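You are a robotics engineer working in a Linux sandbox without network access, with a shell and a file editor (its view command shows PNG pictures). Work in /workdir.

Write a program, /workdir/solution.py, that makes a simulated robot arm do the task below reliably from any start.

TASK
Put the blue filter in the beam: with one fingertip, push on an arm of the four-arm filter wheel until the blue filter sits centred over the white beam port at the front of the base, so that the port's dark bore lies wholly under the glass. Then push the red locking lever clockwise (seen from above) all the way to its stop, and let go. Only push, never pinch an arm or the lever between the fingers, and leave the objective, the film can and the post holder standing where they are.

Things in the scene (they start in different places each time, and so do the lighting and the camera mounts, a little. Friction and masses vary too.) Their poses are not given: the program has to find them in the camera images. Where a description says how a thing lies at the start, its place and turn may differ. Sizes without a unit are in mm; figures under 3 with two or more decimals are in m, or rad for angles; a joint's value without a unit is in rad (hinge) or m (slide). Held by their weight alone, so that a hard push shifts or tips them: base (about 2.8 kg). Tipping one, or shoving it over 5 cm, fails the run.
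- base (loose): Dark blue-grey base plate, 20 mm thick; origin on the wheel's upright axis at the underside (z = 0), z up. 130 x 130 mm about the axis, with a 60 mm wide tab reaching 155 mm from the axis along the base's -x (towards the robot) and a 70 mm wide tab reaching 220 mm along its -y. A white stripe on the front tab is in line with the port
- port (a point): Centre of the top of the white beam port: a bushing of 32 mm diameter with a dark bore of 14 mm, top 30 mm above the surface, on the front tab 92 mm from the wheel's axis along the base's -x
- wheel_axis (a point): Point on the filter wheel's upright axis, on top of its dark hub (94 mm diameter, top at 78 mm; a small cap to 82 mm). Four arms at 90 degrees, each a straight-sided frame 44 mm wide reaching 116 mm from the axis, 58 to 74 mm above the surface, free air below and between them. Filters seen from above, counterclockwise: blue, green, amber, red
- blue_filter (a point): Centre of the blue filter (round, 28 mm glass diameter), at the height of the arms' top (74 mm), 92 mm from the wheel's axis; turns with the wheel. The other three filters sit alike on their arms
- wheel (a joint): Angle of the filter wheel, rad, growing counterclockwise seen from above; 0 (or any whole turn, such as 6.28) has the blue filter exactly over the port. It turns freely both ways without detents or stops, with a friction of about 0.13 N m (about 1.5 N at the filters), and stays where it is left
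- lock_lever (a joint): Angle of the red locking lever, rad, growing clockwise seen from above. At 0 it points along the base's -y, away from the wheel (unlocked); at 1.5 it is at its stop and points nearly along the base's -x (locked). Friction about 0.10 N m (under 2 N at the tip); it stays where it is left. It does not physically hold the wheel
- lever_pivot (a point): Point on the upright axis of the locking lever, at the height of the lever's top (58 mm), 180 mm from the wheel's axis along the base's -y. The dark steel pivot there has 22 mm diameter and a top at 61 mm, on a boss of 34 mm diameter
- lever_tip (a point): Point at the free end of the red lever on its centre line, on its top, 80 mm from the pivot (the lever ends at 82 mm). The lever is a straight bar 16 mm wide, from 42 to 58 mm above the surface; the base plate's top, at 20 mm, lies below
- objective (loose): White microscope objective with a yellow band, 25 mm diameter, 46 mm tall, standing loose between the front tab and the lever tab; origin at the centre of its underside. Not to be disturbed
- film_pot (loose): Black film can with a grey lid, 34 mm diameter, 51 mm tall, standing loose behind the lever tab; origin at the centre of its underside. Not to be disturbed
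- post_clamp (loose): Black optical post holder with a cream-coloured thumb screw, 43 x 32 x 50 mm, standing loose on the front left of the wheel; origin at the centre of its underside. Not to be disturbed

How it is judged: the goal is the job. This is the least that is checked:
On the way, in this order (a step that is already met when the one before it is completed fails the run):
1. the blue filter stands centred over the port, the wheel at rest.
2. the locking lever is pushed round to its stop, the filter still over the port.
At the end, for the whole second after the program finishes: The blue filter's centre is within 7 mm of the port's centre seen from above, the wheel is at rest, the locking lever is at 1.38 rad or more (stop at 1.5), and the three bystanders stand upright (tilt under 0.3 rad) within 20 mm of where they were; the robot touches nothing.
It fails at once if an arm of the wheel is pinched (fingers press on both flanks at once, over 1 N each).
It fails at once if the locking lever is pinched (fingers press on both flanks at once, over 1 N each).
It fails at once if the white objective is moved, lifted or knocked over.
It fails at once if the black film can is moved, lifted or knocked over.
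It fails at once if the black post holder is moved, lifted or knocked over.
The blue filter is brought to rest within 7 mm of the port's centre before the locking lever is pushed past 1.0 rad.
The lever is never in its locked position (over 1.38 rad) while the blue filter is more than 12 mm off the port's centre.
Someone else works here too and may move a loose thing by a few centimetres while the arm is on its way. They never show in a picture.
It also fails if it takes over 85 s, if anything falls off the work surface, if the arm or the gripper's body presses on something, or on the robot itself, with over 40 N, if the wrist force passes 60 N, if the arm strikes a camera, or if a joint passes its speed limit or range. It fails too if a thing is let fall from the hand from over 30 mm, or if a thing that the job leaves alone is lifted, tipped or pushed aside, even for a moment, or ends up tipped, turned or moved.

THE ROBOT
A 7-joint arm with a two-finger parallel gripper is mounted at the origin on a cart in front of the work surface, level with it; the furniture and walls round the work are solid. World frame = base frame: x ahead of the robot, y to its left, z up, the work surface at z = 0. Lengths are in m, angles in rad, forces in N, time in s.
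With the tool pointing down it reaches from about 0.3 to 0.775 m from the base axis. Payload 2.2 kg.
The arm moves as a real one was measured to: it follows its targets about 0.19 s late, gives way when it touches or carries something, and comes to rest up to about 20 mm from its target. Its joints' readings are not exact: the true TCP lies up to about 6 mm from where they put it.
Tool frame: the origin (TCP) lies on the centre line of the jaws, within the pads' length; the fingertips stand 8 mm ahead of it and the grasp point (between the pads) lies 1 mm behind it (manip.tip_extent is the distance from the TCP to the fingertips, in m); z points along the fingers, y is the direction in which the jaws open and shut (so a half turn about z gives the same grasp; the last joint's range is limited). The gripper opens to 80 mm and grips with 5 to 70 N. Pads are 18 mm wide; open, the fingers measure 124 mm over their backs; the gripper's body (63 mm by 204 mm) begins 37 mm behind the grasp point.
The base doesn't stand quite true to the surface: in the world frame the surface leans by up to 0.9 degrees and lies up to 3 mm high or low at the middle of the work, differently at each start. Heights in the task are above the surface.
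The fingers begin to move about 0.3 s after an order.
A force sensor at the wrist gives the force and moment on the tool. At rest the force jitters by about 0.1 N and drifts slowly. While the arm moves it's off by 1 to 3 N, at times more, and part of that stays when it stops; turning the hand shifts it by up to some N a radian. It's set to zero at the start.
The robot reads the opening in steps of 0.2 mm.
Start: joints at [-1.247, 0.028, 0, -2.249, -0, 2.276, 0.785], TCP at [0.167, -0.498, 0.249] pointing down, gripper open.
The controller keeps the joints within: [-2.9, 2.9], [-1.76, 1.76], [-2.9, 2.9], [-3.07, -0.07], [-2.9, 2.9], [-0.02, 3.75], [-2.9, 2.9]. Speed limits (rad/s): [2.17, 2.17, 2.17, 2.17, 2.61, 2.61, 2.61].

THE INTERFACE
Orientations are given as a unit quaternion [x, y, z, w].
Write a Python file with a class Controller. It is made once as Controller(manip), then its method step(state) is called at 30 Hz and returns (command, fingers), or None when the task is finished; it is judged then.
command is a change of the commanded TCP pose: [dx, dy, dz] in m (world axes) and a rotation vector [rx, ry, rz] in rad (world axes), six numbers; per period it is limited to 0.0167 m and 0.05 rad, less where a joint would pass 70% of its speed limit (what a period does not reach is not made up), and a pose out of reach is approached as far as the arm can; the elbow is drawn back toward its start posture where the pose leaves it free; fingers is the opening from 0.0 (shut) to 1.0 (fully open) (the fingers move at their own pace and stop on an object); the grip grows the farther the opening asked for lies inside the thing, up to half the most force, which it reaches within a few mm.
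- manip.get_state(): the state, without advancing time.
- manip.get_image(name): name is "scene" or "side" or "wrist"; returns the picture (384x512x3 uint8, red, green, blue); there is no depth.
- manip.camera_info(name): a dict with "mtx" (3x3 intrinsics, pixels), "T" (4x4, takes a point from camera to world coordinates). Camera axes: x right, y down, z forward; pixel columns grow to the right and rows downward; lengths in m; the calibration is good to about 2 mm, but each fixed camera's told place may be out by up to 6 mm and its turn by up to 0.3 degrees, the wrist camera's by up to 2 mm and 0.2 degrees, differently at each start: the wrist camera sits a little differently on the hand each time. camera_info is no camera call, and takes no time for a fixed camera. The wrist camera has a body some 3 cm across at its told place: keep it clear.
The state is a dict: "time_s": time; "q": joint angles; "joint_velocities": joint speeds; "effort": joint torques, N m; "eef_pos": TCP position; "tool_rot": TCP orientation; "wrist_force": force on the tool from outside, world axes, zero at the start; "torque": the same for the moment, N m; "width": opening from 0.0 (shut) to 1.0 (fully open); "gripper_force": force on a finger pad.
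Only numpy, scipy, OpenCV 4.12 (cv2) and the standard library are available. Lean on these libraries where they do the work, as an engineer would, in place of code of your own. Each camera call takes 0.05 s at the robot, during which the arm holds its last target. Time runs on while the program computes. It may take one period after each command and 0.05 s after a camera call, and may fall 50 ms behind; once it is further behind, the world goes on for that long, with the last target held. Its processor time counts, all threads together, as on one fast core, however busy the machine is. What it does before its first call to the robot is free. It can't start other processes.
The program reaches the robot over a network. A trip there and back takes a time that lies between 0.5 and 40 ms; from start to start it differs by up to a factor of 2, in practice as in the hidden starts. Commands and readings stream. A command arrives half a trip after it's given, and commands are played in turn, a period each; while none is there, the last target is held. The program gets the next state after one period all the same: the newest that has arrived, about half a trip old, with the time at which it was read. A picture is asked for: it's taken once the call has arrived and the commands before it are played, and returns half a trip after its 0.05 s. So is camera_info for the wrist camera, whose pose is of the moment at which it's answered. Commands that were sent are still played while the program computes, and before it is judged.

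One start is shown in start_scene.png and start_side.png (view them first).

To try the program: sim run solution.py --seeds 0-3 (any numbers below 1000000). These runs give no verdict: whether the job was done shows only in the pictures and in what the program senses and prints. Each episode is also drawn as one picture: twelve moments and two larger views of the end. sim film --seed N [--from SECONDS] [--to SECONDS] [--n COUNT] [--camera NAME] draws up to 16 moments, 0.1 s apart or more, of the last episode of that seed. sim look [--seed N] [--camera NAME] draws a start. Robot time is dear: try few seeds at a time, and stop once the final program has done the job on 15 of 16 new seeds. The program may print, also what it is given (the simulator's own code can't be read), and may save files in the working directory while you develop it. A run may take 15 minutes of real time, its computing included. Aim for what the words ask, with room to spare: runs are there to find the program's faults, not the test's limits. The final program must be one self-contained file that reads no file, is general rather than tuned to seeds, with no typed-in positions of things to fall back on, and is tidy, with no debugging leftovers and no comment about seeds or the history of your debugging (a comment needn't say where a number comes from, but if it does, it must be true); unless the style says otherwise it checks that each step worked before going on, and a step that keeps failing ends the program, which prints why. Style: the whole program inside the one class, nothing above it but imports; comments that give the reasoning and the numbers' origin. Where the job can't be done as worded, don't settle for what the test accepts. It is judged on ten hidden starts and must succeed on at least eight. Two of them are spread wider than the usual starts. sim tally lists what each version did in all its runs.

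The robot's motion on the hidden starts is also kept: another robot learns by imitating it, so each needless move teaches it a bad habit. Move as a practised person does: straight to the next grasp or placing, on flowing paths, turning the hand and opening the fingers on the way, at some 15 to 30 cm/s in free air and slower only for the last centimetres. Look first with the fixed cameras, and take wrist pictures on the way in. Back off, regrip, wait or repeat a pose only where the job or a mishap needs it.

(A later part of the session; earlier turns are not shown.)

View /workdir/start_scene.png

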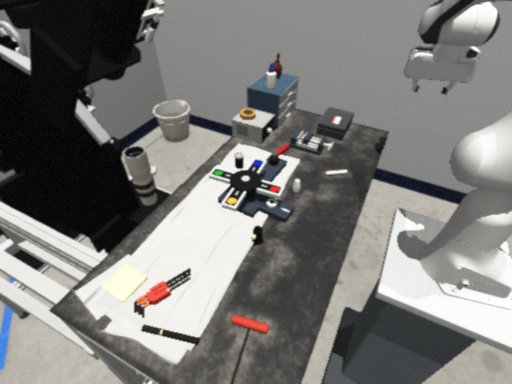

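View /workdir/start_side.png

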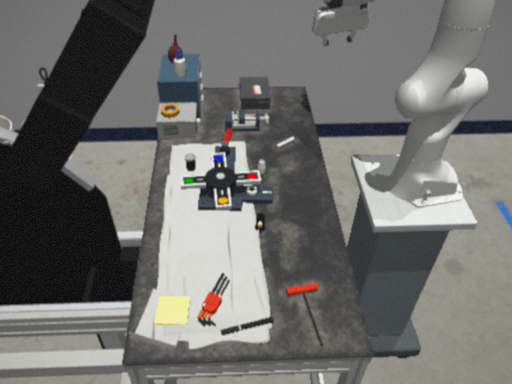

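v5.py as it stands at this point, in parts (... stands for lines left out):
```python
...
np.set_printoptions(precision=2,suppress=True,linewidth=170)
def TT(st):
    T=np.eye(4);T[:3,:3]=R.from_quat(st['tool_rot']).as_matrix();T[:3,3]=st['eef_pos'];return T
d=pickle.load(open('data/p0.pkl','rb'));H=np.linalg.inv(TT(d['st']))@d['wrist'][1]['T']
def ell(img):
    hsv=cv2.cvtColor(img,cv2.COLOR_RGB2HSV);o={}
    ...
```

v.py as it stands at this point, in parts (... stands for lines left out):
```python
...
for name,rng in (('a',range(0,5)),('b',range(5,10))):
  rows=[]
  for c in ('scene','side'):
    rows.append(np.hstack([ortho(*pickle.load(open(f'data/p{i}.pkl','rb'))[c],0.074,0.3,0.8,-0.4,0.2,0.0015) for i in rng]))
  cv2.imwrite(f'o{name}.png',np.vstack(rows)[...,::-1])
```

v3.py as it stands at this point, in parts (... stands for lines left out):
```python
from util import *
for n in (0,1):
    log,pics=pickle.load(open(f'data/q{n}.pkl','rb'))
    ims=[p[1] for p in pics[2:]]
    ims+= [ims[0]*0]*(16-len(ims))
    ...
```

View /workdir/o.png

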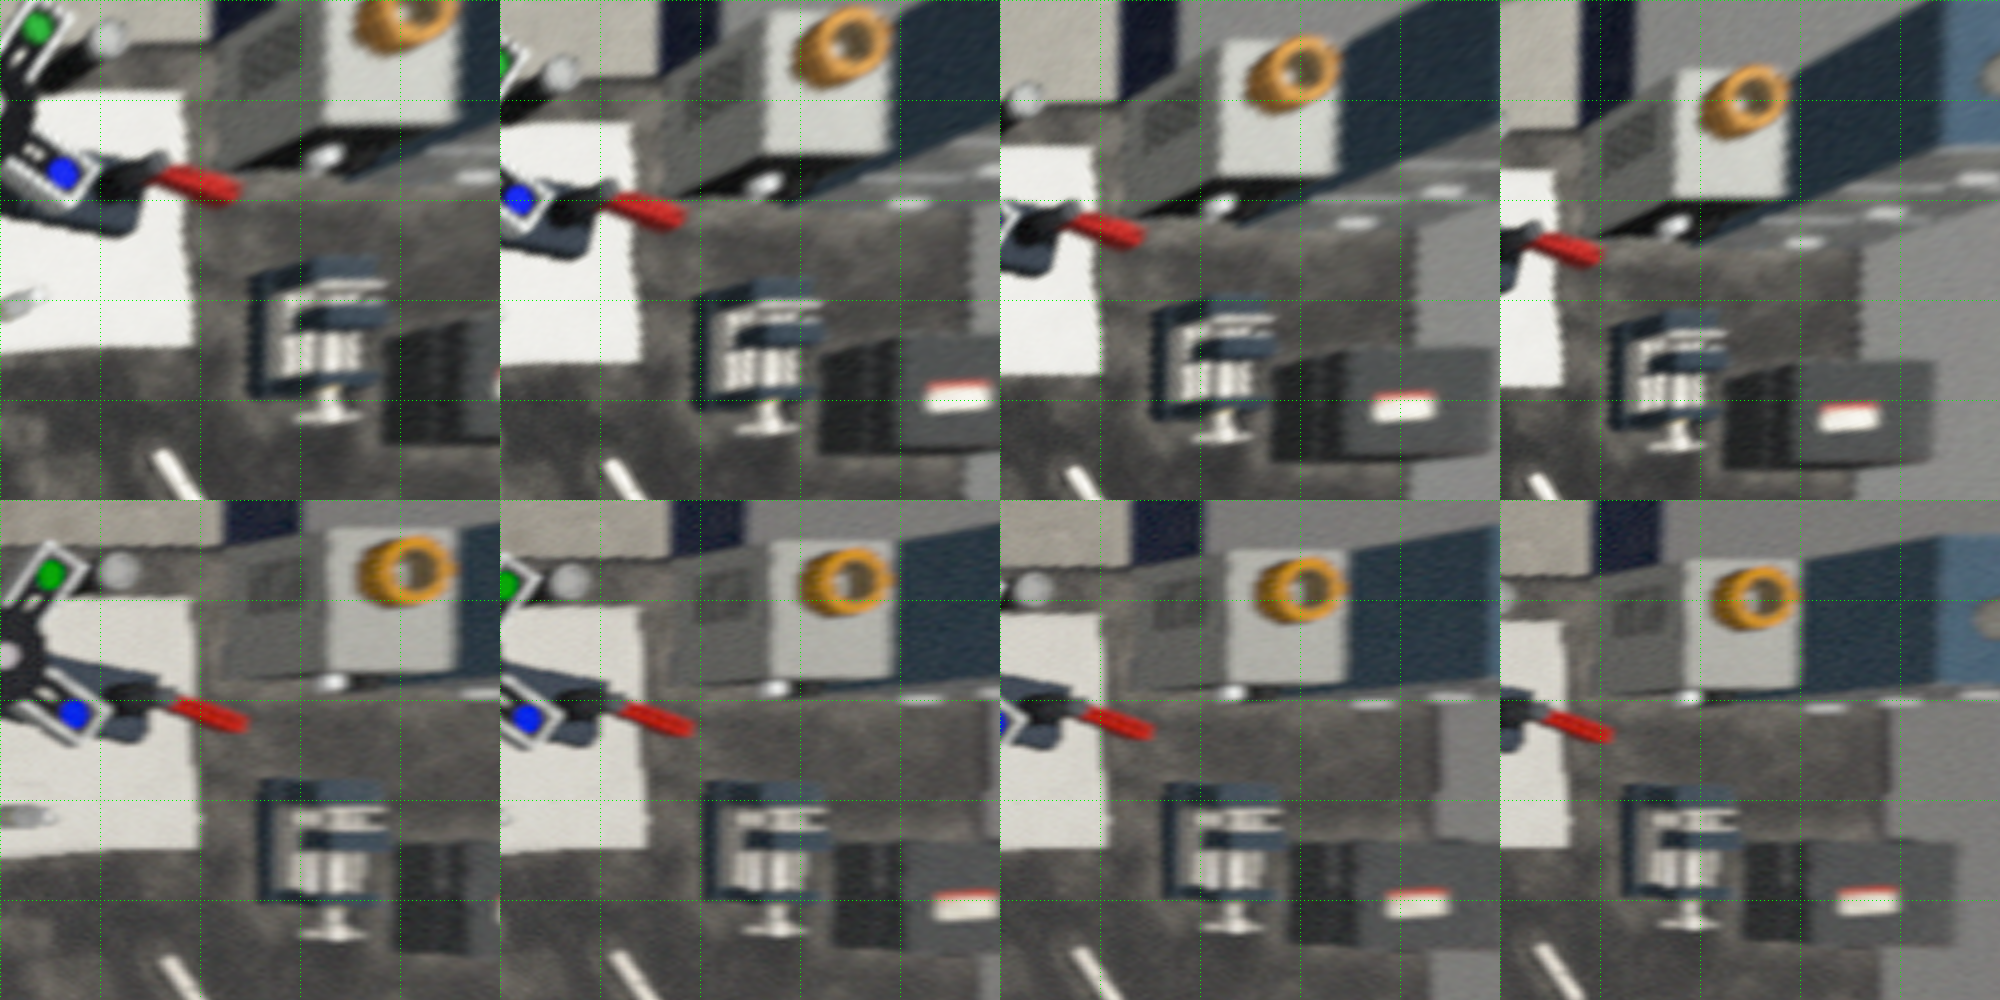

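```bash
cd /workdir; cat > solution.py <<'E'
from collections import namedtuple

import cv2
import numpy as np
from scipy.interpolate import BPoly, interp1d
from scipy.ndimage import gaussian_filter1d, map_coordinates
from scipy.optimize import approx_fprime
from scipy.spatial.transform import Rotation, Slerp


class Controller:
    """Turns the blue filter over the port, then pushes the locking lever to its stop.

    The gripper is shut on the way and pushes with the back of one fingertip, so it cannot pinch.
    Marks on the wheel, the base and the lever are found by template matching in all three cameras
    and fused in one Kalman filter. Each stroke (travel, landing, arc) is one smooth track, laid out
    about the axis being turned, so that it follows the estimate while it is played.

    Units are m, rad, N and s. Points in the plane are complex numbers. A hand pose is
    (x, y, z, yaw) of the TCP with the fingers pointing down, yaw being the heading of the tool's
    x axis, the side on which the wrist camera sits.
    """

    # ---- Geometry, from the task's description ----
    FILTER_RADIUS = 0.092
    ARM_HALF_WIDTH, ARM_LENGTH, ARM_BOTTOM, ARM_TOP = 0.022, 0.116, 0.058, 0.074
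    HUB_RADIUS, CAP_TOP = 0.047, 0.082
    PIVOT_RADIUS = 0.180
    LEVER_HALF_WIDTH, LEVER_HEIGHT, LEVER_STOP = 0.008, 0.016, 1.5
    # The shut fingertips form a block 18 mm (the pads' width) by 30 mm (measured in wrist pictures).
    TIP_HALF_X, TIP_HALF_Y = 0.009, 0.015

    # ---- Marks: what the cameras look for ----
    # A mark lies `radius` from the axis of its part, along `bearing` from the base's x when wheel and
    # lever are at 0. Sizes that the task does not give (cap, ticks, stripe) were measured in wrist
    # pictures. A "bar" is a piece of a longer line and so tells only its place across the line.
    # `rim` is how much of the plain surround belongs to the template.
    Mark = namedtuple("Mark", "part bearing radius height colour shape length width rim")
    FILTERS = [Mark("wheel", np.pi * 1.0, 0.092, 0.073, "blue", "disc", 0.027, 0.027, 0.004),
               Mark("wheel", np.pi * 1.5, 0.092, 0.073, "green", "disc", 0.027, 0.027, 0.004),
               Mark("wheel", np.pi * 0.0, 0.092, 0.073, "amber", "disc", 0.027, 0.027, 0.004),
               Mark("wheel", np.pi * 0.5, 0.092, 0.073, "red", "disc", 0.027, 0.027, 0.004)]
    CAP = Mark("wheel", 0.0, 0.0, 0.082, "light", "disc", 0.024, 0.024, 0.006)
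    TICKS = [Mark("wheel", np.pi * 1.0, 0.061, 0.074, "light", "bar", 0.010, 0.0035, 0.004),
             Mark("wheel", np.pi * 1.5, 0.061, 0.074, "light", "bar", 0.010, 0.0035, 0.004),
             Mark("wheel", np.pi * 0.0, 0.061, 0.074, "light", "bar", 0.010, 0.0035, 0.004),
             Mark("wheel", np.pi * 0.5, 0.061, 0.074, "light", "bar", 0.010, 0.0035, 0.004)]
    BORE = Mark("base", np.pi, 0.092, 0.030, "dark", "disc", 0.014, 0.014, 0.004)
    STRIPE = Mark("base", np.pi, 0.140, 0.020, "light", "bar", 0.016, 0.004, 0.006)
    PIVOT = Mark("lever", -np.pi / 2, 0.0, 0.061, "light", "disc", 0.022, 0.022, 0.003)
    LEVER = [Mark("lever", -np.pi / 2, 0.030, 0.050, "red", "bar", 0.012, 0.016, 0.005),
             Mark("lever", -np.pi / 2, 0.056, 0.050, "red", "bar", 0.012, 0.016, 0.005)]

    # ---- Estimate ----
    # The base's pose (x, y, z, yaw, two slopes), the two joints, then each camera's own error in that
    # pose. The wrist camera's error includes the joint readings', so the hand aims at its view.
    YAW, WHEEL, LOCK = 3, 6, 7
    CAMERA_ERROR = {"scene": slice(8, 14), "side": slice(14, 20), "wrist": slice(20, 26)}
    View = namedtuple("View", "camera image mtx T hand")

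    # ---- Pushing ----
    # Wheel: the fingertip overlaps the arm by 10 mm and passes 13 mm over the tallest bystander.
    WHEEL_PUSH_RADIUS, WHEEL_TIP_HEIGHT = 0.095, 0.064
    # Lever: 10 mm of overlap too, which keeps the gripper's body 11 mm above the wheel's cap.
    LEVER_PUSH_RADIUS, LEVER_TIP_HEIGHT = 0.064, 0.048
    # The hand may stand this far askew to the flank, which saves turning. The leading finger alone
    # still touches, and the pushed part lies in the wrist camera's view.
    SKEW = 0.5
    CLEAR_HEIGHT = 0.100     # fingertip height for crossing over things: 18 mm above the cap
    CENTRED = 0.004          # the bore is under the glass up to (28 - 14) / 2 = 7 mm
    LOCKED = 1.45            # 3 mm short of the stop at the fingertip: what a picture can resolve
    BUMP_FORCE = 9.0         # pushing takes 2 N, and the sensor is off by up to 3 N in motion
    STOP_FORCE = 2.5         # rise over the sliding force that shows the lever's stop
    TRIES = 4

    # ---- Motion ----
    PERIOD = 1 / 30
    FREE_SPEED, NEAR_SPEED, PUSH_SPEED, LAST_SPEED = 0.29, 0.15, 0.12, 0.03
    TURN_RATE = 1.25         # a command may turn the hand by 1.5 rad/s at most
    LAG = 0.21               # from a command to the reading that shows it, measured
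    EXPOSURE_AGE = 0.057     # of a picture, against the first reading after it, measured

    class Mishap(Exception):
        """A stroke cannot go on as planned."""

    def __init__(self, manip):
        self.manip = manip
        self.state = None
        self.readings = []        # (time, TCP position, TCP quaternion)
        self.targets = []         # (time, hand pose asked for)
        self.trim = np.zeros(4)   # added to the targets against the arm's standing error
        self.way_out = 0j         # sideways step that takes the fingertip off what it pushed
        self.job = self.run()

    def step(self, state):
        self.note(state)
        command = next(self.job, None)
        return None if command is None else (command, 0.0)

    # ------------------------------------------------------------------ the job

    def run(self):
        """Does whichever step the estimate says is next, until both are seen to be done."""
        self.start_up()
        if not any(self.find_base(camera) for camera in ("scene", "side") * 2):
            print("Giving up: the filter wheel is not to be seen in the fixed cameras.")
            return
        self.look("side")
        tries = {"wheel": 0, "lever": 0}
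        while True:
            if self.filter_offset() > self.CENTRED:
                part, stroke = "wheel", self.turn_wheel
            elif self.estimate[self.LOCK] < self.LOCKED:
                part, stroke = "lever", self.push_lever
            else:
                print(f"Done: {self.summary()}.")
                return
            tries[part] += 1
            if tries[part] > self.TRIES:
                yield from self.withdraw()
                print(f"Giving up: {self.TRIES} tries did not set the {part}; {self.summary()}.")
                return
            try:
                yield from stroke()
            except self.Mishap as mishap:
                print(f"Stroke on the {part} broken off: {mishap}.")
                yield from self.withdraw()

    def turn_wheel(self):
        """Lands behind one arm and pushes it round until the blue filter is over the port."""
        plans = [self.plan_wheel(arm, sense) for arm in range(4) for sense in (1, -1)]
        _, track, hover, sense, goal = min(plans, key=lambda plan: plan[0])
        final_wheel = self.estimate[self.WHEEL] + sense * (-sense * self.estimate[self.WHEEL] % (2 * np.pi))
        slip = 0.0   # how far the wheel is seen ahead of where the fingertip should have it

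        def frame():
            return self.wheel_frame() - [0, 0, 0, slip]

        def left_to_go(hand):
            """Angle from the arm that this hand pose touches to the goal, along the stroke."""
            reached = self.touched_bearing(hand, frame(), sense, self.ARM_HALF_WIDTH)
            return sense * self.wrap(goal - reached)

        def measure():
            """Takes a wrist picture with the fingertip on the arm, and corrects the stroke's end."""
            nonlocal slip
            view = self.take("wrist")
            self.expect(self.WHEEL, final_wheel - sense * left_to_go(view.hand), 0.05)
            self.fuse(view)
            seen_to_go = sense * (final_wheel - self.estimate[self.WHEEL])
            slip += np.clip(sense * (left_to_go(view.hand) - seen_to_go), -0.06, 0.06)
            return seen_to_go

        looks = [(0.25, "side"), (0.10, "wrist"), (0.04, "wrist")]
        # The correcting picture comes late enough for the view to be the final one, and early
        # enough for the slow last centimetre to take up the correction.
        first_to_go = abs(final_wheel - self.estimate[self.WHEEL])
        measure_at = min(0.3, first_to_go - 0.1)
        touched = False
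        try:
            for command in self.follow(track, frame):
                yield command
                self.look_on_the_way(looks, self.to_world(hover, frame()))
                hand = self.hand()
                if not looks and self.tip_height(hand, frame()) < self.ARM_TOP:
                    touched = True
                    self.way_out = -sense * 1j * self.outward(hand, frame()) * 0.008
                    if 0.1 < left_to_go(hand) < measure_at:
                        measure_at = 0.0
                        measure()
            # The track has ended but the arm lags. Stop within 1 mm; push on if seen over 2 mm short.
            for _ in range(3):
                for command in self.follow(np.repeat(track[-1:], 25, axis=0), frame):
                    if left_to_go(self.hand()) * self.FILTER_RADIUS < 0.001:
                        break
                    yield command
                if measure() * self.FILTER_RADIUS < 0.002:
                    break
        except self.Mishap:
            if touched:   # the wheel may stand anywhere along the stroke
                self.expect(self.WHEEL, final_wheel - sense * min(left_to_go(self.hand()), first_to_go), 0.3)
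            raise

    def push_lever(self):
        """Lands behind the lever and pushes it clockwise until the stop is felt, then lets go."""
        frame = self.lever_frame
        # The track ends 3 mm beyond the stop, which covers the error of the estimate.
        first = -np.pi / 2 - self.estimate[self.LOCK]
        last = -np.pi / 2 - self.LEVER_STOP - 0.003 / self.LEVER_PUSH_RADIUS
        arc = self.arc(first, last, self.LEVER_PUSH_RADIUS, self.LEVER_HALF_WIDTH,
                       self.LEVER_TIP_HEIGHT, lead=self.SKEW * 0.8)
        track, hover = self.plan_stroke(arc, frame())
        track = np.vstack([track, np.repeat(track[-1:], 20, axis=0)])
        looks = [(0.10, "side"), (0.04, "wrist")]
        sliding_force = []
        for command in self.follow(track, frame):
            yield command
            hand = self.hand()
            self.look_on_the_way(looks, self.to_world(hover, frame()))
            if self.filter_offset() > self.CENTRED:
                raise self.Mishap("the filter is not centred, so the lever must wait")
            if looks or self.tip_height(hand, frame()) > self.ARM_BOTTOM:
                continue
            bearing = self.touched_bearing(hand, frame(), -1, self.LEVER_HALF_WIDTH)
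            angle = self.wrap(-np.pi / 2 - bearing)
            backwards = 1j * np.exp(1j * (bearing + frame()[3]))
            self.way_out = backwards * 0.008
            self.expect(self.LOCK, np.clip(angle, self.estimate[self.LOCK], self.LEVER_STOP), 0.1)
            force = (complex(*self.state["wrist_force"][:2]) / backwards).real
            if angle < self.LEVER_STOP - 0.12:
                sliding_force.append(force)
            elif force > np.median(sliding_force[-8:] or [0.0]) + self.STOP_FORCE:
                break
        yield from self.withdraw()
        if self.covariance[self.LOCK, self.LOCK] > 0.04 ** 2:
            self.estimate[self.LOCK] = min(self.estimate[self.LOCK], self.LOCKED - 0.1)
            raise self.Mishap("the lever was not seen after the push")

    def withdraw(self):
        """Takes the fingertip off and up, checking the scene as it rises."""
        frame = self.wheel_frame()
        start = self.to_frame(self.target, frame)
        rise = self.lift_off(start, frame)
        rise.append(rise[-1] + [0, 0, 0.02, 0])
        speeds = np.full(len(rise), self.NEAR_SPEED)
        track = self.timed(np.array(rise), speeds)
        yield from self.follow(track, lambda: frame, guarded=False)
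        self.way_out = 0j
        for camera in ("wrist", "side", "scene"):
            self.look(camera)

    def look_on_the_way(self, looks, hover):
        """Takes the next of `looks`, (distance from the hover pose, camera), once it is due."""
        hand = self.hand()
        if looks and np.linalg.norm(hand[:3] - hover[:3]) < looks[0][0]:
            base_moved = self.look(looks.pop(0)[1])
            if base_moved and not looks:   # too late for the track to bend to the new place
                raise self.Mishap("the base was moved")

    def filter_offset(self):
        return abs(self.wrap(self.estimate[self.WHEEL])) * self.FILTER_RADIUS

    def summary(self):
        return (f"blue filter {self.filter_offset() * 1000:.1f} mm from the port's centre, "
                f"lever at {self.estimate[self.LOCK]:.2f} rad")

    # ------------------------------------------------------------------ planning
    # A frame is (x, y, z, yaw): a point of the surface under an axis, and the base's heading.

    def wheel_frame(self):
        return self.model("wrist")[:4]

    def lever_frame(self):
        model = self.model("wrist")
        pivot, _ = self.place(self.PIVOT, model)
        return np.r_[pivot - [0, 0, self.PIVOT.height], model[self.YAW]]

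    @staticmethod
    def wrap(angle):
        return (angle + np.pi) % (2 * np.pi) - np.pi

    @staticmethod
    def to_world(pose, frame):
        xy = (pose[..., 0] + 1j * pose[..., 1]) * np.exp(1j * frame[3])
        return np.stack([xy.real, xy.imag, pose[..., 2], pose[..., 3]], axis=-1) + frame

    @staticmethod
    def to_frame(pose, frame):
        x, y, z, yaw = pose - frame
        xy = complex(x, y) * np.exp(-1j * frame[3])
        return np.array([xy.real, xy.imag, z, yaw])

    @staticmethod
    def outward(hand, frame):
        return np.exp(1j * np.arctan2(hand[1] - frame[1], hand[0] - frame[0]))

    def tip_height(self, hand, frame):
        return hand[2] - self.manip.tip_extent - frame[2]

    def tip_reach(self, skew):
        """Distance from the TCP to a flank that the fingertip's leading corner touches."""
        return self.TIP_HALF_Y * np.abs(np.cos(skew)) + self.TIP_HALF_X * np.abs(np.sin(skew))

    def touched_bearing(self, hand, frame, sense, half_width):
        """Bearing, in the frame, of a radial bar whose rear flank touches the fingertip."""
        x, y, _, yaw = self.to_frame(hand, frame)
        bearing = own = np.arctan2(y, x)
        for _ in range(3):   # the skew depends a little on the answer
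            offset = half_width + self.tip_reach(yaw - bearing)
            bearing = own + sense * np.arcsin(min(offset / np.hypot(x, y), 1.0))
        return bearing

    def arc(self, first, last, radius, half_width, tip_height, lead):
        """Hover pose, landing pose and push that turn a radial bar from one bearing to another.

        The wrist camera faces the axis. The hand starts up to `lead` ahead of the bar's turn and
        ends SKEW behind it. It lands well behind the bar, as the arm strays by up to 1 cm at speed.
        """
        sense, sweep = np.sign(last - first), abs(last - first)
        bearing = np.r_[first - sense * np.array([0.034, 0.022]) / radius, np.linspace(first, last, 40)]
        skew = np.linspace(max(self.SKEW - sweep, -lead), self.SKEW, 40)
        yaw = bearing[2:] + np.pi - sense * skew
        skew, yaw = np.r_[skew[:1], skew[:1], skew], np.r_[yaw[:1], yaw[:1], yaw]
        xy = np.exp(1j * bearing) * (radius - 1j * sense * (half_width + self.tip_reach(skew)))
        z = np.r_[tip_height + 0.036, np.full(41, tip_height)] + self.manip.tip_extent
        return np.column_stack([xy.real, xy.imag, z, yaw])

    def plan_wheel(self, arm, sense):
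        """(cost, track, hover pose, sense, the arm's final bearing) for one arm and way round."""
        frame = self.wheel_frame()
        first = np.pi + self.estimate[self.WHEEL] + arm * np.pi / 2
        last = first + sense * (-sense * self.estimate[self.WHEEL] % (2 * np.pi))
        arc = self.arc(first, last, self.WHEEL_PUSH_RADIUS, self.ARM_HALF_WIDTH,
                       self.WHEEL_TIP_HEIGHT, lead=0.0)
        track, hover = self.plan_stroke(arc, frame)
        # The cost is the time, including the way on to the lever's landing place. Leaving the
        # comfortable reach, or the last joint's range (2.9 rad about 0.785 off the hand's bearing
        # from the robot), counts heavily against a plan.
        onward = max(np.hypot(track[-1, 0] - 0.05, track[-1, 1] + 0.24) / self.FREE_SPEED,
                     abs(track[-1, 3] - np.pi / 2 + self.SKEW) / self.TURN_RATE)
        x, y, _, yaw = self.to_world(track[len(track) // 3:], frame).T
        reach, last_joint = np.hypot(x, y), np.arctan2(y, x) + 0.785 - yaw
        strain = (100 * max(reach.max() - 0.73, 0.31 - reach.min(), 0)
                  + 20 * max(np.abs(last_joint).max() - 2.6, 0))
        return len(track) * self.PERIOD + onward + strain, track, hover, sense, last

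    def lift_off(self, start, frame):
        """Waypoints from the present target back from the flank and up to the clear height."""
        clear = self.CLEAR_HEIGHT + self.manip.tip_extent
        if start[2] > clear:
            return [start]
        back = self.way_out * np.exp(-1j * frame[3])
        return [start, start + [back.real, back.imag, 0.008, 0],
                np.array([start[0] + back.real, start[1] + back.imag, max(clear, start[2] + 0.01), start[3]])]

    def plan_stroke(self, arc, frame):
        """Timed track from the present target through an arc, and the arc's hover pose."""
        # Of the yaws a whole turn apart, take the one in the middle of the last joint's range.
        x, y, _, yaw = self.to_world(arc[len(arc) // 2], frame)
        arc = arc - [0, 0, 0, 2 * np.pi * np.round((yaw - np.arctan2(y, x) - 0.785) / (2 * np.pi))]
        rise = self.lift_off(self.to_frame(self.target, frame), frame)
        start, hover = rise[-1], arc[0]
        # A cubic Bezier curve comes down on the hover pose from above: as a low arch after a
        # lift-off, or else from the height the hand is at, which gives the wrist camera an overview.
        span = np.linalg.norm(hover[:2] - start[:2])
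        top = max(start[2], self.CLEAR_HEIGHT + self.manip.tip_extent + 0.15 * span)
        ahead = 0.0 if len(rise) > 1 else 0.5
        controls = np.array([start[:3], [*(start + ahead * (hover - start))[:2], top], [*hover[:2], top], hover[:3]])
        curve = BPoly(controls[:, None], [0, 1])(np.linspace(0, 1, 60))
        done = np.r_[0, np.cumsum(np.linalg.norm(np.diff(curve, axis=0), axis=1))]
        yaw = np.interp(done, [0, 0.92 * done[-1] + 1e-9], [start[3], hover[3]])
        flight = np.column_stack([curve, yaw])
        flight_speed = np.interp(done[-1] - done, [0.0, 0.10], [self.NEAR_SPEED, self.FREE_SPEED])
        left = np.r_[np.cumsum(np.linalg.norm(np.diff(arc[:0:-1, :2], axis=0), axis=1))[::-1], 0]
        push_speed = np.interp(left, [0.003, 0.03], [self.LAST_SPEED, self.PUSH_SPEED])
        poses = np.vstack([rise, flight, arc[1:]])
        speeds = np.r_[np.full(len(rise), self.NEAR_SPEED), flight_speed, push_speed]
        return self.timed(poses, speeds), hover

    def timed(self, poses, speeds):
        """One pose per period along the waypoints; a 0.1 s Gaussian rounds starts, stops and corners."""
        steps = np.diff(poses, axis=0)
        durations = np.maximum(np.linalg.norm(steps[:, :3], axis=1) / speeds[1:],
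                               np.abs(steps[:, 3]) / self.TURN_RATE)
        times = np.r_[0, np.cumsum(durations + 1e-6)]
        ticks = np.arange(-0.2, times[-1] + 0.2 + self.PERIOD, self.PERIOD)
        track = interp1d(times, poses, axis=0)(np.clip(ticks, 0, times[-1]))
        return gaussian_filter1d(track, 0.1 / self.PERIOD, axis=0, mode="nearest", truncate=2.0)

    # ------------------------------------------------------------------ moving

    def start_up(self):
        """Takes the start pose as the first target and works out where the wrist camera sits."""
        info = self.manip.camera_info("wrist")
        tool = self.tool_at(self.state["time_s"])
        self.wrist_mtx, self.wrist_mount = info["mtx"], np.linalg.inv(tool) @ info["T"]
        self.target = self.sent = self.pose_of(tool)
        self.targets.append((self.state["time_s"] - 1.0, self.target))
        self.last_wrist_view = self.target
        # The outline of the shut fingers in the wrist picture: the tip block, and 22 mm a finger at the root.
        tip = self.manip.tip_extent
        layers = [(self.TIP_HALF_Y, tip), (self.TIP_HALF_Y + 0.003, tip - 0.018), (0.024, tip - 0.045)]
        corners = np.array([[sx * 0.011, sy * y, z] for y, z in layers for sx in (1, -1) for sy in (1, -1)])
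        view = self.View("wrist", None, self.wrist_mtx, self.wrist_mount, None)
        self.finger_outline = cv2.convexHull(self.project(view, corners).astype(np.float32))

    def note(self, state):
        self.state = state
        if not self.readings or state["time_s"] > self.readings[-1][0]:
            self.readings = self.readings[-15:] + [(state["time_s"], state["eef_pos"], state["tool_rot"])]

    def tool_at(self, time):
        """The tool's 4x4 pose at a recent moment, between the readings."""
        times, positions, turns = zip(*self.readings)
        tool = np.eye(4)
        if time >= times[-1] or len(times) == 1:
            tool[:3, :3], tool[:3, 3] = Rotation.from_quat(turns[-1]).as_matrix(), positions[-1]
        else:
            time = max(time, times[0])
            tool[:3, :3] = Slerp(times, Rotation.from_quat(turns))(time).as_matrix()
            tool[:3, 3] = interp1d(times, positions, axis=0)(time)
        return tool

    @classmethod
    def pose_of(cls, tool):
        # The yaw is unwrapped about 0.785, the middle of its range with the arm straight ahead.
        return np.r_[tool[:3, 3], cls.wrap(np.arctan2(tool[1, 0], tool[0, 0]) - 0.785) + 0.785]

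    def hand(self):
        return self.pose_of(self.tool_at(self.state["time_s"]))

    def follow(self, track, frame, guarded=True):
        """Commands that play a track given in frame(), which may shift meanwhile."""
        # Two first-order stages (0.1 s each) ease the track over to a new estimate.
        eased = frame()
        eased[:3] += (self.target - self.to_world(track[0], eased))[:3]
        stage = eased.copy()
        for pose in track:
            if guarded and np.linalg.norm(self.state["wrist_force"]) > self.BUMP_FORCE:
                raise self.Mishap("the hand met unexpected resistance")
            stage += 0.3 * (frame() - stage)
            eased += 0.3 * (stage - eased)
            yield self.command(self.to_world(pose, eased))

    def command(self, target):
        """The step to a target, with the arm's standing error slowly integrated away."""
        now = self.state["time_s"]
        self.target = target
        self.targets = self.targets[-30:] + [(now, target)]
        times, poses = zip(*self.targets)
        error = np.array([np.interp(now - self.LAG, times, axis) for axis in np.transpose(poses)]) - self.hand()
        error[3] = self.wrap(error[3])
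        # 2 /s is well damped against the lag; the arm rests up to 20 mm off its target.
        self.trim = np.clip(self.trim + 2.0 * self.PERIOD * error, -0.025, 0.025)
        step = target + self.trim - self.sent
        step[:3] *= min(1.0, 0.016 / (np.linalg.norm(step[:3]) + 1e-9))
        step[3] = np.clip(step[3], -0.049, 0.049)
        self.sent = self.sent + step
        return np.r_[step[:3], 0.0, 0.0, step[3]]

    # ------------------------------------------------------------------ seeing

    def take(self, camera):
        image = self.manip.get_image(camera)
        self.note(self.manip.get_state())
        tool = self.tool_at(self.state["time_s"] - self.EXPOSURE_AGE)
        if camera == "wrist":
            return self.View(camera, image, self.wrist_mtx, tool @ self.wrist_mount, self.pose_of(tool))
        info = self.manip.camera_info(camera)
        return self.View(camera, image, info["mtx"], info["T"], self.pose_of(tool))

    def look(self, camera):
        return self.fuse(self.take(camera))

    @staticmethod
    def project(view, points):
        pixels = (points - view.T[:3, 3]) @ view.T[:3, :3] @ view.mtx.T
        return pixels[..., :2] / pixels[..., 2:]

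    @staticmethod
    def along_ray(view, point, height):
        """Where the line of sight through a point crosses a height, as a point in the plane."""
        eye = view.T[:3, 3]
        x, y, _ = eye + (point - eye) * (height - eye[2]) / (point[2] - eye[2])
        return complex(x, y)

    @staticmethod
    def pixel_size(view, point):
        return np.linalg.norm(point - view.T[:3, 3]) / view.mtx[0, 0]

    @staticmethod
    def channel(image, colour):
        """How much each pixel has of a colour, 0 to 1; it saturates early so that shadows leave no edge."""
        r, g, b = cv2.split(image.astype(np.float32))
        if colour in ("light", "dark"):
            light = np.minimum(np.minimum(r, g), b) / 170
            return np.minimum(light, 1) if colour == "light" else np.maximum(1 - light, 0)
        if colour == "blue":
            excess = b - np.maximum(r, g)
        elif colour == "green":
            excess = g - np.maximum(r, b)
        elif colour == "amber":
            excess = np.minimum(r, 1.4 * g) - 1.3 * b
        else:
            excess = r - 1.6 * np.maximum(g, b)
        return np.clip(2.5 * excess / (np.maximum(np.maximum(r, g), b) + 60), 0, 1)

    def model(self, camera, estimate=None):
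        """The base's pose and the two joints as one camera should see them."""
        estimate = self.estimate if estimate is None else estimate
        return estimate[:8] + np.r_[estimate[self.CAMERA_ERROR[camera]], 0, 0]

    def place(self, mark, model):
        """A mark's centre and its heading, a unit complex number."""
        x, y, z, yaw, slope_x, slope_y, wheel, lever = model
        heading = np.exp(1j * (yaw + mark.bearing + {"wheel": wheel, "lever": -lever, "base": 0}[mark.part]))
        offset = mark.radius * heading
        if mark.part == "lever":
            offset -= 1j * self.PIVOT_RADIUS * np.exp(1j * yaw)
        height = z + mark.height + slope_x * offset.real + slope_y * offset.imag
        return np.array([x + offset.real, y + offset.imag, height]), heading

    def in_view(self, view, mark, point, heading, model):
        """Whether all of a mark is in the picture, clear of the fingers and not under the wheel."""
        if mark.shape == "disc":
            outline = (mark.length / 2 + 0.001) * np.exp(2j * np.pi * np.arange(8) / 8)
        else:
            outline = np.array([1, 1, -1, -1]) * mark.length / 2 + np.array([1j, -1j, 1j, -1j]) * (mark.width / 2 + 0.003)
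        outline = outline * heading
        points = point + np.column_stack([outline.real, outline.imag, np.zeros(len(outline))])
        pixels = self.project(view, points)
        if (pixels < 0).any() or (pixels > np.array(view.image.shape[1::-1]) - 1).any():
            return False
        if view.camera == "wrist" and any(cv2.pointPolygonTest(self.finger_outline, tuple(p), False) > 0 for p in pixels):
            return False
        if mark.part == "base":
            crossings = np.array([self.along_ray(view, p, model[2] + height)
                                  for p in points for height in (self.ARM_BOTTOM, self.ARM_TOP)])
            crossings = (crossings - complex(*model[:2])) * np.exp(-1j * (model[self.YAW] + model[self.WHEEL]))
            across, along = np.sort(np.abs([crossings.real, crossings.imag]), axis=0)
            under_arm = (across < self.ARM_HALF_WIDTH) & (along < self.ARM_LENGTH)
            return not (under_arm | (np.abs(crossings) < self.HUB_RADIUS)).any()
        return True

    def spot(self, view, mark, point, heading, reach):
        """Looks for a mark within `reach` of a point, in the picture warped to a top view at its height."""
        pixel = self.pixel_size(view, point)
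        cell = max(0.0005, pixel / 3, reach / 200, min(reach / 50, 0.001))
        length, width = mark.length, mark.width
        if mark in self.LEVER:   # seen at a slant, the lever's flank adds to its width
            sight = point - view.T[:3, 3]
            width += self.LEVER_HEIGHT * abs((complex(*sight[:2]) / heading).imag / sight[2])
        is_bar = mark.shape == "bar"
        half = np.round(np.array([length / 2 + (0 if is_bar else mark.rim), width / 2 + mark.rim]) / cell).astype(int)
        u, v = np.meshgrid(*[np.arange(-n, n + 1) * cell for n in half])
        inside = width / 2 - (np.abs(v) if is_bar else np.hypot(u, v))
        template = np.clip(0.5 + inside / max(1.5 * pixel, cell), 0, 1).astype(np.float32)

        search = np.array([0 if is_bar else 1, 1]) * int(reach / cell)
        axes = cell * np.array([[heading.real, -heading.imag], [heading.imag, heading.real], [0, 0]])
        corner = point - axes @ (half + search)
        homography = view.mtx @ view.T[:3, :3].T @ np.column_stack([axes, corner - view.T[:3, 3]])
        patch = cv2.warpPerspective(view.image, homography, tuple(int(n) for n in 2 * (half + search) + 1),
                                    flags=cv2.INTER_LINEAR | cv2.WARP_INVERSE_MAP)
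        patch = self.channel(patch, mark.colour)
        response = cv2.matchTemplate(patch, template, cv2.TM_CCOEFF)
        _, peak, _, (column, row) = cv2.minMaxLoc(response)
        # The peak must have contrast and the mark's shape: a half hidden mark or clutter has not both.
        found = patch[row:row + template.shape[0], column:column + template.shape[1]]
        if peak < 0.08 * template.var() * template.size or np.corrcoef(found.ravel(), template.ravel())[0, 1] < 0.8:
            return None
        shift = np.zeros(2)
        for axis, (line, i) in enumerate([(response[row], column), (response[:, column], row)]):
            if search[axis]:
                if i in (0, len(line) - 1):
                    return None
                before, top, after = line[i - 1:i + 2]   # a parabola through the peak
                shift[axis] = i - search[axis] + 0.5 * (after - before) / (2 * top - before - after + 1e-9)
        return point + axes @ shift

    def sightings(self, view, marks, reach):
        """(mark, point where it is seen) for those of the marks found near their expected places."""
        model, seen = self.model(view.camera), []
        for mark in marks:
            point, heading = self.place(mark, model)
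            found = self.spot(view, mark, point, heading, reach)
            if found is not None and self.in_view(view, mark, found, heading, model):
                seen.append((mark, found))
        return seen

    def find_base(self, camera):
        """Starts the estimate from one fixed picture, knowing only that the base is within reach."""
        view = self.take(camera)
        spokes, points = [], []
        for mark in self.FILTERS:
            # The search covers a square of 0.7 m about the middle of the arm's reach ahead.
            found = self.spot(view, mark, np.array([0.55, 0.0, mark.height]), 1 + 0j, 0.35)
            if found is not None:
                spokes.append(mark.radius * np.exp(1j * mark.bearing))
                points.append(complex(*found[:2]))
        if len(points) < 3:
            return False
        spokes, points = [np.column_stack([np.real(z), np.imag(z)]) for z in (spokes, points)]
        fit, agree = cv2.estimateAffinePartial2D(spokes, points, ransacReprojThreshold=0.01)
        if fit is None or agree.sum() < 3 or abs(np.hypot(*fit[:, 0]) - 1) > 0.1:
            return False
        centre, turn = complex(*fit[:, 2]), np.arctan2(fit[1, 0], fit[0, 0])

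        def sample(colour, xy, height):
            pixels = self.project(view, np.stack([xy.real, xy.imag, np.full(xy.shape, height)], axis=-1))
            return map_coordinates(self.channel(view.image, colour), [pixels[..., 1], pixels[..., 0]], order=1)

        # The base's yaw and the lever's angle: where a light stripe between dark borders and a red bar
        # from the pivot both fit. The front tab faces the robot, so the yaw is within a quarter turn.
        yaws, levers = np.arange(-1.5, 1.5, 0.015), np.arange(-0.1, 1.6, 0.05)
        turned = np.exp(1j * yaws)[:, None, None]
        lines = np.array([0, 0.009j, -0.009j])[:, None] - np.linspace(0.130, 0.150, 5)
        light = sample("light", centre + turned * lines, self.STRIPE.height)
        stripe = (light[:, 0] - light[:, 1:].max(axis=1)).mean(axis=1)
        bar = -1j * (self.PIVOT_RADIUS + np.exp(-1j * levers)[:, None] * np.linspace(0.02, 0.075, 6))
        red = sample("red", centre + turned * bar, self.LEVER[0].height)
        score = gaussian_filter1d(red.mean(axis=2), 2.0, axis=1) + stripe[:, None]
        i, j = np.unravel_index(score.argmax(), score.shape)
        if red[i, j].mean() < 0.5:
            return False
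        self.estimate = np.r_[centre.real, centre.imag, 0, yaws[i], 0, 0, self.wrap(turn - yaws[i]), levers[j], np.zeros(18)]
        # Spreads from the task's figures: the surface's height and lean, the cameras' told poses.
        fixed, wrist = [0.005, 0.005, 0.004, 0.004, 0.004, 0.004], [0.004, 0.004, 0.004, 0.006, 0.008, 0.008]
        self.covariance = np.diag(np.r_[0.02, 0.02, 0.003, 0.05, 0.008, 0.008, 0.08, 0.15, fixed, fixed, wrist] ** 2)
        self.fuse(view)
        return True

    def expect(self, joint, value, spread):
        """Replaces what is known of a joint, since the fingertip has moved it."""
        self.estimate[joint] = value
        self.covariance[joint, :] = self.covariance[:, joint] = 0
        self.covariance[joint, joint] = spread ** 2

    def fuse(self, view):
        """Updates the estimate from a picture. Returns whether the base turns out to have been moved."""
        if view.camera == "wrist":
            # The readings' error changes as the hand travels (1.5 mm in 0.1 m) and turns (the camera's
            # 2 mm), and the moment of the picture is not known exactly.
            change = view.hand - self.last_wrist_view
            drift = 0.0005 + 0.015 * np.linalg.norm(change[:3]) + 0.001 * abs(change[3])
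            errors = self.CAMERA_ERROR["wrist"]
            self.covariance[errors, errors] += np.diag([drift, drift, drift, 0.002, 0.002, 0.002]) ** 2
            self.last_wrist_view = view.hand
        # The unmistakable marks are sought widely first, in case someone has shifted the base.
        landmarks = self.sightings(view, self.FILTERS + [self.CAP], 0.06)
        estimate, _, kept = self.update(view, landmarks, self.covariance)
        loose = self.covariance.copy()
        loose[[0, 1, self.YAW], [0, 1, self.YAW]] += np.array([0.04, 0.04, 0.2]) ** 2
        shifted, _, kept_if_moved = self.update(view, landmarks, loose)
        moved = kept_if_moved >= max(2, kept + 1) and np.abs(shifted - estimate)[[0, 1]].max() > 0.006
        # Then all marks are measured closely, from where the landmarks put them.
        prior, self.estimate = self.estimate, shifted if moved else estimate
        marks = self.FILTERS + [self.CAP, self.BORE, self.STRIPE] + self.LEVER
        if view.camera == "wrist":   # too small or too faint for the fixed cameras
            marks += self.TICKS + [self.PIVOT]
        seen = self.sightings(view, marks, 0.012)
        self.estimate = prior
        self.estimate, self.covariance, _ = self.update(view, seen, loose if moved else self.covariance)
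        return moved

    def update(self, view, seen, covariance):
        """Iterated Kalman update that drops misfits: (estimate, covariance, number of marks kept)."""
        def misfit(model):
            """Along and across each mark, in units of its noise: 0.3 mm and a quarter of a pixel."""
            rows = []
            for mark, found in seen:
                point, heading = self.place(mark, model)
                miss = (self.along_ray(view, found, point[2]) - complex(*point[:2])) / heading
                noise = (0.0003 + self.pixel_size(view, found) / 4) * (2 if mark.part == "lever" else 1)
                rows += [miss.real / noise * (mark.shape == "disc"), miss.imag / noise]
            return np.array(rows)

        seen = list(seen)
        while seen:
            estimate = self.estimate
            for _ in range(2):
                model = self.model(view.camera, estimate)
                slope = np.zeros((2 * len(seen), len(estimate)))
                slope[:, :8] = approx_fprime(model, misfit, 1e-6)
                slope[:, self.CAMERA_ERROR[view.camera]] = slope[:, :6]
                innovation = slope @ (estimate - self.estimate) - misfit(model)
                weight = np.linalg.inv(slope @ covariance @ slope.T + np.eye(len(slope)))
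                gain = covariance @ slope.T @ weight
                estimate = self.estimate + gain @ innovation
            # Each row's misfit against all else that is known, in standard deviations.
            surprise = np.abs(weight @ innovation) / np.sqrt(np.diag(weight))
            if surprise.max() < 4.5:
                updated = covariance - gain @ slope @ covariance
                return estimate, (updated + updated.T) / 2, len(seen)
            del seen[surprise.argmax() // 2]
        return self.estimate, covariance, 0
E
cat > off.py <<'E'
import pickle,sys,time,numpy as np,cv2
from solution import Controller
np.set_printoptions(precision=1,suppress=True,linewidth=200)
cv2.setNumThreads(1)
class M:
    tip_extent=.008
    def get_image(s,c): return s.img
    def camera_info(s,c): return s.inf
    def get_state(s): return s.st
class D(Controller):
    def name(s,m):
        for n in ('CAP','BORE','STRIPE','PIVOT'):
            if m==getattr(s,n):return n
        for n in ('FILTERS','TICKS','LEVER'):
            if m in getattr(s,n):return n[0]+str(getattr(s,n).index(m))
    def update(s,v,seen,c):
        r=super().update(v,seen,c);s.last=(seen,r[2]);return r
    def fuse(s,v):
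        t=time.process_time();mv=super().fuse(v);t=time.process_time()-t
        m=s.model(v.camera);o=''
        for k,f in s.last[0]:
            p,h=s.place(k,m);e=(s.along_ray(v,f,p[2])-complex(*p[:2]))/h*1e3
            o+=f' {s.name(k)}({e.real:.1f},{e.imag:.1f})' if k.shape=='disc' else f' {s.name(k)}({e.imag:.1f})'
        print(f'{v.camera:5} z{v.hand[2]:.2f}',m*1e3,f'sw{s.covariance[6,6]**.5*1e3:.1f}','MOVED' if mv else '',f'{t*1e3:.0f}ms {s.last[1]}/{len(s.last[0])}',o)
        return mv
if __name__=='__main__':
  d0=pickle.load(open('data/p0.pkl','rb'))
  def new():
    m=M();c=D(m);m.st=d0['st'];m.inf=d0['wrist'][1];c.note(m.st);c.start_up();return m,c
  for i in range(10):
    d=pickle.load(open(f'data/p{i}.pkl','rb'))
    for cam in ('scene','side'):
        m,c=new();m.img,m.inf=d[cam];t=time.process_time();ok=c.find_base(cam)
        if not ok:print(i,cam,'FAIL')
    print(time.process_time()-t)
  for n in (0,1):
    log,pics=pickle.load(open(f'data/q{n}.pkl','rb'));m,c=new()
    for j,(cam,img,inf,a,b,e) in enumerate(pics):
        m.img,m.inf,m.st=img,inf,b;c.note(a)
        c.look(cam) if j else c.find_base(cam)
    print()
E
python3 off.py
```

```text
scene z0.25 [  488.2   138.9     0.    -60.2    -1.4     6.1 -1626.9   350.9] sw29.0  28ms 6/6  F0(0.1,-0.4) F1(0.5,0.4) F2(-0.7,-0.1) F3(-0.1,0.1) CAP(0.4,0.3) L1(-0.0)
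side  z0.25 [  489.7   144.6    -5.2   -62.4    -1.7    11.4 -1619.6   329.5] sw9.4  27ms 8/8  F0(-0.1,-0.2) F1(-0.2,0.5) F2(-1.3,-0.1) F3(-0.5,-0.2) CAP(0.3,0.2) STRIPE(0.0) L0(-0.5) L1(0.3)
0.08134384200000011
scene z0.25 [ 507.1  184.5   -5.3  689.7   -4.9    4.4 2203.1  250. ] sw42.7  29ms 5/5  F0(-1.0,-0.2) F1(0.2,-0.2) F2(-0.0,0.2) F3(-0.6,0.2) CAP(-0.5,0.4)
side  z0.25 [ 502.8  182.9   -0.5  674.1   -7.7    1.  2216.4  200. ] sw9.4  32ms 7/7  F0(-0.3,0.2) F1(0.3,-0.3) F2(-0.3,0.1) F3(-1.0,0.0) CAP(-0.4,0.0) BORE(1.6,0.2) STRIPE(-0.1)
0.09210025700000002
scene z0.25 [  623.6    -3.6    -8.4  -741.9     0.1    13.2 -2646.    197. ] sw20.6  17ms 7/7  F0(-0.5,-0.4) F1(-0.5,-0.2) F2(-0.2,0.3) F3(-1.7,0.3) CAP(0.1,0.4) L0(-1.9) L1(1.5)
side  z0.25 [  633.6    -0.7    -7.   -716.4     4.8    16.1 -2667.4   283.4] sw21.2  30ms 7/7  F0(-0.3,-0.6) F1(-0.7,0.3) F2(-0.7,0.2) F3(-1.7,0.1) CAP(0.2,0.1) L0(-0.1) L1(0.1)
0.08509237599999997
scene z0.25 [ 680.8   43.2    0.6 -196.6    5.     1.5 1165.5   56.8] sw28.5  48ms 6/6  F0(-0.3,0.2) F1(-0.2,0.3) F2(-0.3,-0.5) F3(0.7,0.1) CAP(-0.1,-0.3) L1(-0.0)
side  z0.25 [ 679.5   37.4    0.9 -192.6    4.7   -1.4 1158.1   95. ] sw28.5  29ms 6/6  F0(-0.3,0.2) F1(0.3,-0.0) F2(-0.1,-0.0) F3(0.4,-0.1) CAP(-0.2,0.0) L1(0.0)
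0.08582046600000015
scene z0.25 [  611.9   128.7     0.4  -239.9    -5.3    -1.2 -2626.3   100. ] sw9.7  29ms 6/6  F0(-0.2,0.0) F1(0.7,-0.3) F2(-0.1,0.6) F3(-0.5,-0.4) CAP(-0.2,0.6) STRIPE(0.0)
side  z0.25 [  612.5   130.1    -2.7  -234.5    -5.4     2.6 -2633.4   200. ] sw9.2  28ms 7/7  F0(-0.5,0.1) F1(0.2,-0.4) F2(-0.1,0.7) F3(-0.8,-0.3) CAP(-0.2,0.4) BORE(-0.0,0.2) STRIPE(-0.2)
0.0849722970000002
scene z0.25 [ 667.1  108.6   -0.  -375.4   -5.2    2.3 -771.7  200. ] sw42.8  26ms 5/5  F0(0.6,-0.3) F1(0.4,0.7) F2(-1.0,-0.1) F3(-0.3,-0.3) CAP(0.6,0.4)
side  z0.25 [ 661.9  111.1   -1.1 -376.5   -4.2    4.  -774.4  250. ] sw9.1  29ms 7/7  F0(0.2,-0.1) F1(0.0,0.4) F2(-1.0,-0.2) F3(0.2,-0.1) CAP(0.6,-0.0) BORE(0.0,0.3) STRIPE(-0.2)
0.08853951700000007
scene z0.25 [ 602.8   94.    -1.1 -374.8   -3.4    8.8  953.4  150. ] sw42.8  33ms 5/5  F0(0.7,0.1) F1(-1.2,0.5) F2(-0.0,-0.5) F3(0.0,-0.1) CAP(0.2,-0.5)
side  z0.25 [ 598.1   93.8   -2.6 -375.5   -4.2   10.3  952.8  200. ] sw42.7  29ms 5/5  F0(0.3,-0.1) F1(-1.2,0.5) F2(-0.2,-0.3) F3(-0.2,-0.0) CAP(0.0,-0.7)
0.0851612799999999
scene z0.25 [ 553.1   67.5   -3.2 -104.2    0.8    7.9 2161.9  300. ] sw42.8  27ms 5/5  F0(-1.0,0.3) F1(-0.1,-0.4) F2(0.1,0.2) F3(-0.2,-0.1) CAP(-0.8,0.2)
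side  z0.25 [ 557.9   66.9   -1.3 -104.4    2.9    6.7 2166.1  300. ] sw42.8  31ms 5/5  F0(-0.4,0.2) F1(0.0,-0.4) F2(0.0,0.4) F3(-0.3,-0.2) CAP(-0.2,0.2)
0.08801418100000014
scene z0.25 [  504.3   164.5    -0.7     8.1    -0.8    -1.8 -1365.5   150. ] sw12.4  31ms 6/6  F0(0.5,0.0) F1(0.2,0.1) F2(-0.2,0.1) F3(-0.2,-0.2) CAP(0.2,-0.1) BORE(-0.4,0.1)
side  z0.25 [  497.    156.5     1.1   -15.5    -3.6    -1.  -1343.2   165.5] sw20.2  28ms 7/7  F0(0.4,-0.2) F1(0.1,0.4) F2(-0.4,-0.2) F3(0.3,-0.0) CAP(0.4,-0.2) L0(-0.8) L1(0.6)
0.07321004099999984
scene z0.25 [  571.4   128.1    -4.3   209.5    -5.2     1.6 -2099.1   350. ] sw42.7  22ms 5/5  F0(0.2,-0.1) F1(-0.0,-0.1) F2(-0.4,0.5) F3(-1.0,-0.3) CAP(0.4,0.3)
side  z0.25 [  576.9   136.9    -5.6   224.3    -4.9     6.1 -2108.1   450. ] sw42.7  23ms 5/5  F0(0.1,-0.2) F1(-0.6,0.3) F2(-0.6,0.0) F3(-1.2,-0.1) CAP(0.3,0.2)
0.061943250000000116
scene z0.25 [  488.2   138.9     0.    -60.2    -1.4     6.1 -1626.9   350.9] sw29.0  28ms 6/6  F0(0.1,-0.4) F1(0.5,0.4) F2(-0.7,-0.1) F3(-0.1,0.1) CAP(0.4,0.3) L1(-0.0)
side  z0.25 [  489.7   144.     -5.9   -63.6    -2.3    11.9 -1620.1   321.2] sw20.3  27ms 7/7  F0(-0.0,-0.0) F1(-0.2,0.6) F2(-1.2,0.1) F3(-0.4,-0.1) CAP(0.3,0.2) L0(-0.5) L1(0.2)
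wrist z0.25 [  493.7   139.5    -0.9   -63.7    -1.6     9.8 -1619.7   316.6] sw20.3  28ms 1/1  L1(0.1)
wrist z0.25 [  494.3   136.5     6.1   -74.7    -1.4     9.3 -1607.4   275.4] sw5.8  32ms 4/4  F1(0.1,0.1) STRIPE(-0.1) T1(-0.0) T2(0.1)
wrist z0.25 [  495.9   140.3     6.3   -69.1    -1.7     7.7 -1608.2   276.9] sw5.3  34ms 6/6  F1(0.0,-0.0) L0(0.7) L1(-0.2) T0(0.0) T1(-0.2) T2(0.0)
wrist z0.25 [  496.9   140.4     6.3   -69.9    -0.2     5.3 -1608.1   276.7] sw5.1  37ms 6/6  F1(-0.2,-0.1) F2(0.1,-0.0) CAP(-0.1,-0.1) T0(-0.0) T1(-0.0) T2(0.0)
wrist z0.24 [  496.8   140.6     6.6   -70.2     0.9     3.7 -1607.9   276.9] sw5.0  36ms 6/6  F1(-0.0,-0.1) F2(0.2,0.0) CAP(-0.1,-0.1) T0(0.0) T1(-0.0) T2(0.0)
wrist z0.16 [  496.6   142.      6.9   -70.4     0.8     3.8 -1607.9   276.9] sw5.0  32ms 2/2  F1(0.0,-0.0) T1(-0.1)
wrist z0.10 [  496.7   142.4     6.9   -70.4     0.8     3.8 -1607.9   276.9] sw5.0  27ms 1/1  T1(-0.0)
scene z0.10 [  488.2   139.1     0.2   -76.4    -0.6    10.1 -1608.    275.7] sw5.0  24ms 4/4  F0(0.3,-0.4) F2(-0.3,-0.2) F3(-0.2,-0.2) CAP(0.5,0.2)
side  z0.10 [  489.9   138.9   -11.    -71.6    -3.      9.6 -1610.9   290.2] sw4.3  25ms 8/8  F0(0.4,0.3) F1(-4.0,-0.2) F2(-0.8,-0.5) F3(-0.3,-0.3) CAP(0.4,-0.3) STRIPE(0.8) L0(-0.1) L1(-0.1)
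wrist z0.10 [  495.9   139.1     6.2   -67.6    -2.1     2.5 -1610.9   290.2] sw4.3  25ms 2/2  T1(0.0) T2(-0.0)
scene z0.10 [  488.1   139.1     0.3   -74.5    -1.9     9.6 -1610.9   289.1] sw4.3  27ms 5/5  F0(0.3,-0.3) F1(0.6,0.1) F2(-0.1,-0.2) F3(-0.2,-0.1) CAP(0.5,0.2)
side  z0.10 [  489.8   139.4   -10.6   -70.3    -3.9    11.5 -1612.2   292.2] sw3.9  26ms 6/6  F0(0.5,0.2) F1(0.7,0.4) F2(-1.3,-0.5) F3(-0.2,-0.4) CAP(0.4,-0.1) STRIPE(0.6)
wrist z0.15 [  495.    137.5     6.9   -65.9    -4.4     1.3 -1613.7   308.6] sw3.6  27ms 3/3  L0(-0.3) L1(-0.4) PIVOT(0.1,0.6)
scene z0.15 [  488.    139.4     0.6   -71.5    -2.     10.3 -1613.8   307.4] sw3.5  27ms 7/7  F0(0.3,-0.3) F1(0.5,0.1) F2(-0.5,-0.1) F3(-0.2,-0.2) CAP(0.4,0.2) L0(-0.2) L1(0.6)
side  z0.15 [  489.8   139.8   -10.2   -68.     -3.1    11.7 -1614.    305.9] sw3.5  26ms 7/7  F0(0.4,0.1) F1(0.6,0.4) F2(-0.7,-0.3) F3(-0.2,-0.4) CAP(0.3,-0.1) L0(0.5) L1(0.8)

scene z0.25 [ 667.1  108.6   -0.  -375.4   -5.2    2.3 -771.7  200. ] sw42.8  25ms 5/5  F0(0.6,-0.3) F1(0.4,0.7) F2(-1.0,-0.1) F3(-0.3,-0.3) CAP(0.6,0.4)
side  z0.25 [ 661.9  110.9   -1.3 -377.7   -5.8    4.2 -772.6  200. ] sw8.7  26ms 7/7  F0(0.3,-0.2) F1(-0.0,0.2) F2(-0.9,-0.3) F3(0.2,-0.3) CAP(0.6,-0.0) BORE(0.1,0.3) STRIPE(-0.2)
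wrist z0.25 [ 664.3  110.1   -0.1 -377.    -5.6    3.4 -772.6  200. ] sw8.7  22ms 0/0 
wrist z0.26 [ 664.9  104.3    6.6 -381.5   -6.8    6.  -768.3  210.7] sw5.9  31ms 6/6  F1(0.1,0.1) BORE(0.0,-0.2) STRIPE(0.0) L0(0.0) L1(-0.0) T1(0.0)
wrist z0.25 [ 665.5  103.5    4.9 -383.6   -8.5    1.5 -765.5  204.2] sw3.5  36ms 9/9  F0(-0.2,0.1) F1(0.0,0.1) BORE(0.0,-0.2) STRIPE(-0.1) L0(0.1) L1(-0.3) T0(0.0) T1(-0.0) PIVOT(0.1,0.2)
wrist z0.25 [ 666.9  104.8    4.5 -381.4   -9.5    1.3 -765.4  210.1] sw2.7  34ms 8/8  F0(-0.0,-0.0) F1(-0.1,0.0) CAP(-0.1,0.1) BORE(0.1,0.1) STRIPE(0.1) T0(-0.0) T1(-0.0) T2(0.1)
wrist z0.24 [ 667.   105.     4.6 -380.6  -10.3    1.4 -765.6  212.1] sw2.3  31ms 8/8  F0(0.0,-0.0) F1(-0.0,0.0) CAP(-0.1,0.1) BORE(0.2,0.1) STRIPE(0.1) T0(-0.1) T1(0.0) T2(0.1)
wrist z0.16 [ 665.8  106.4    3.9 -379.9  -11.2    2.7 -765.6  211.9] sw2.0  40ms 6/6  F0(-0.1,0.0) F1(-0.3,0.1) BORE(0.4,-0.0) STRIPE(0.1) T0(-0.0) T1(-0.0)
wrist z0.10 [ 665.   107.3    3.6 -378.7  -12.8    6.2 -765.7  210.7] sw1.8  36ms 5/5  F1(-0.3,0.1) BORE(0.5,-0.0) STRIPE(0.1) T0(0.0) T1(0.1)
scene z0.10 [ 666.4  109.5    1.1 -381.1   -8.     4.7 -766.   211.5] sw1.8  26ms 4/4  F0(0.7,-0.3) F2(-0.3,0.3) F3(-0.3,-0.4) STRIPE(0.7)
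side  z0.10 [ 661.7  111.6   -0.5 -383.2   -8.4    6.6 -766.3  211.8] sw1.7  29ms 6/6  F0(0.4,-0.5) F2(-0.8,-0.2) F3(0.3,-0.4) CAP(0.5,0.1) BORE(0.7,1.1) STRIPE(-0.0)
wrist z0.10 [ 665.   105.1    3.8 -378.6  -13.4    6.7 -766.3  211.6] sw1.7  32ms 3/3  F2(0.0,-0.0) T1(0.0) T2(-0.0)
scene z0.10 [ 666.1  109.9    1.5 -381.7   -9.6    5.1 -766.3  211.7] sw1.7  24ms 5/5  F0(0.7,-0.2) F1(0.1,0.6) F2(-0.6,-0.3) F3(-0.4,-0.5) CAP(0.5,0.4)
side  z0.10 [ 661.7  111.7   -0.3 -384.1   -9.7    6.6 -766.5  211.9] sw1.7  24ms 7/7  F0(0.4,-0.4) F1(-0.3,0.2) F2(-0.5,-0.6) F3(0.2,-0.4) CAP(0.4,0.2) BORE(0.1,0.4) STRIPE(0.1)
wrist z0.15 [ 663.9  105.9    4.5 -378.7  -15.2    6.  -766.5  218.1] sw1.7  28ms 2/2  L0(0.3) L1(-0.5)
scene z0.15 [ 666.   110.     1.6 -381.9  -10.3    5.1 -766.5  218.1] sw1.7  25ms 5/5  F0(0.7,-0.1) F1(0.1,0.5) F2(-0.8,0.2) F3(-0.4,-0.5) CAP(0.5,0.4)
side  z0.15 [ 661.7  111.8   -0.3 -384.3  -10.2    7.  -766.7  218.3] sw1.7  22ms 7/7  F0(0.5,-0.3) F1(-0.3,0.0) F2(-0.7,-0.2) F3(0.2,-0.3) CAP(0.5,0.1) BORE(0.1,0.5) STRIPE(0.0)
```

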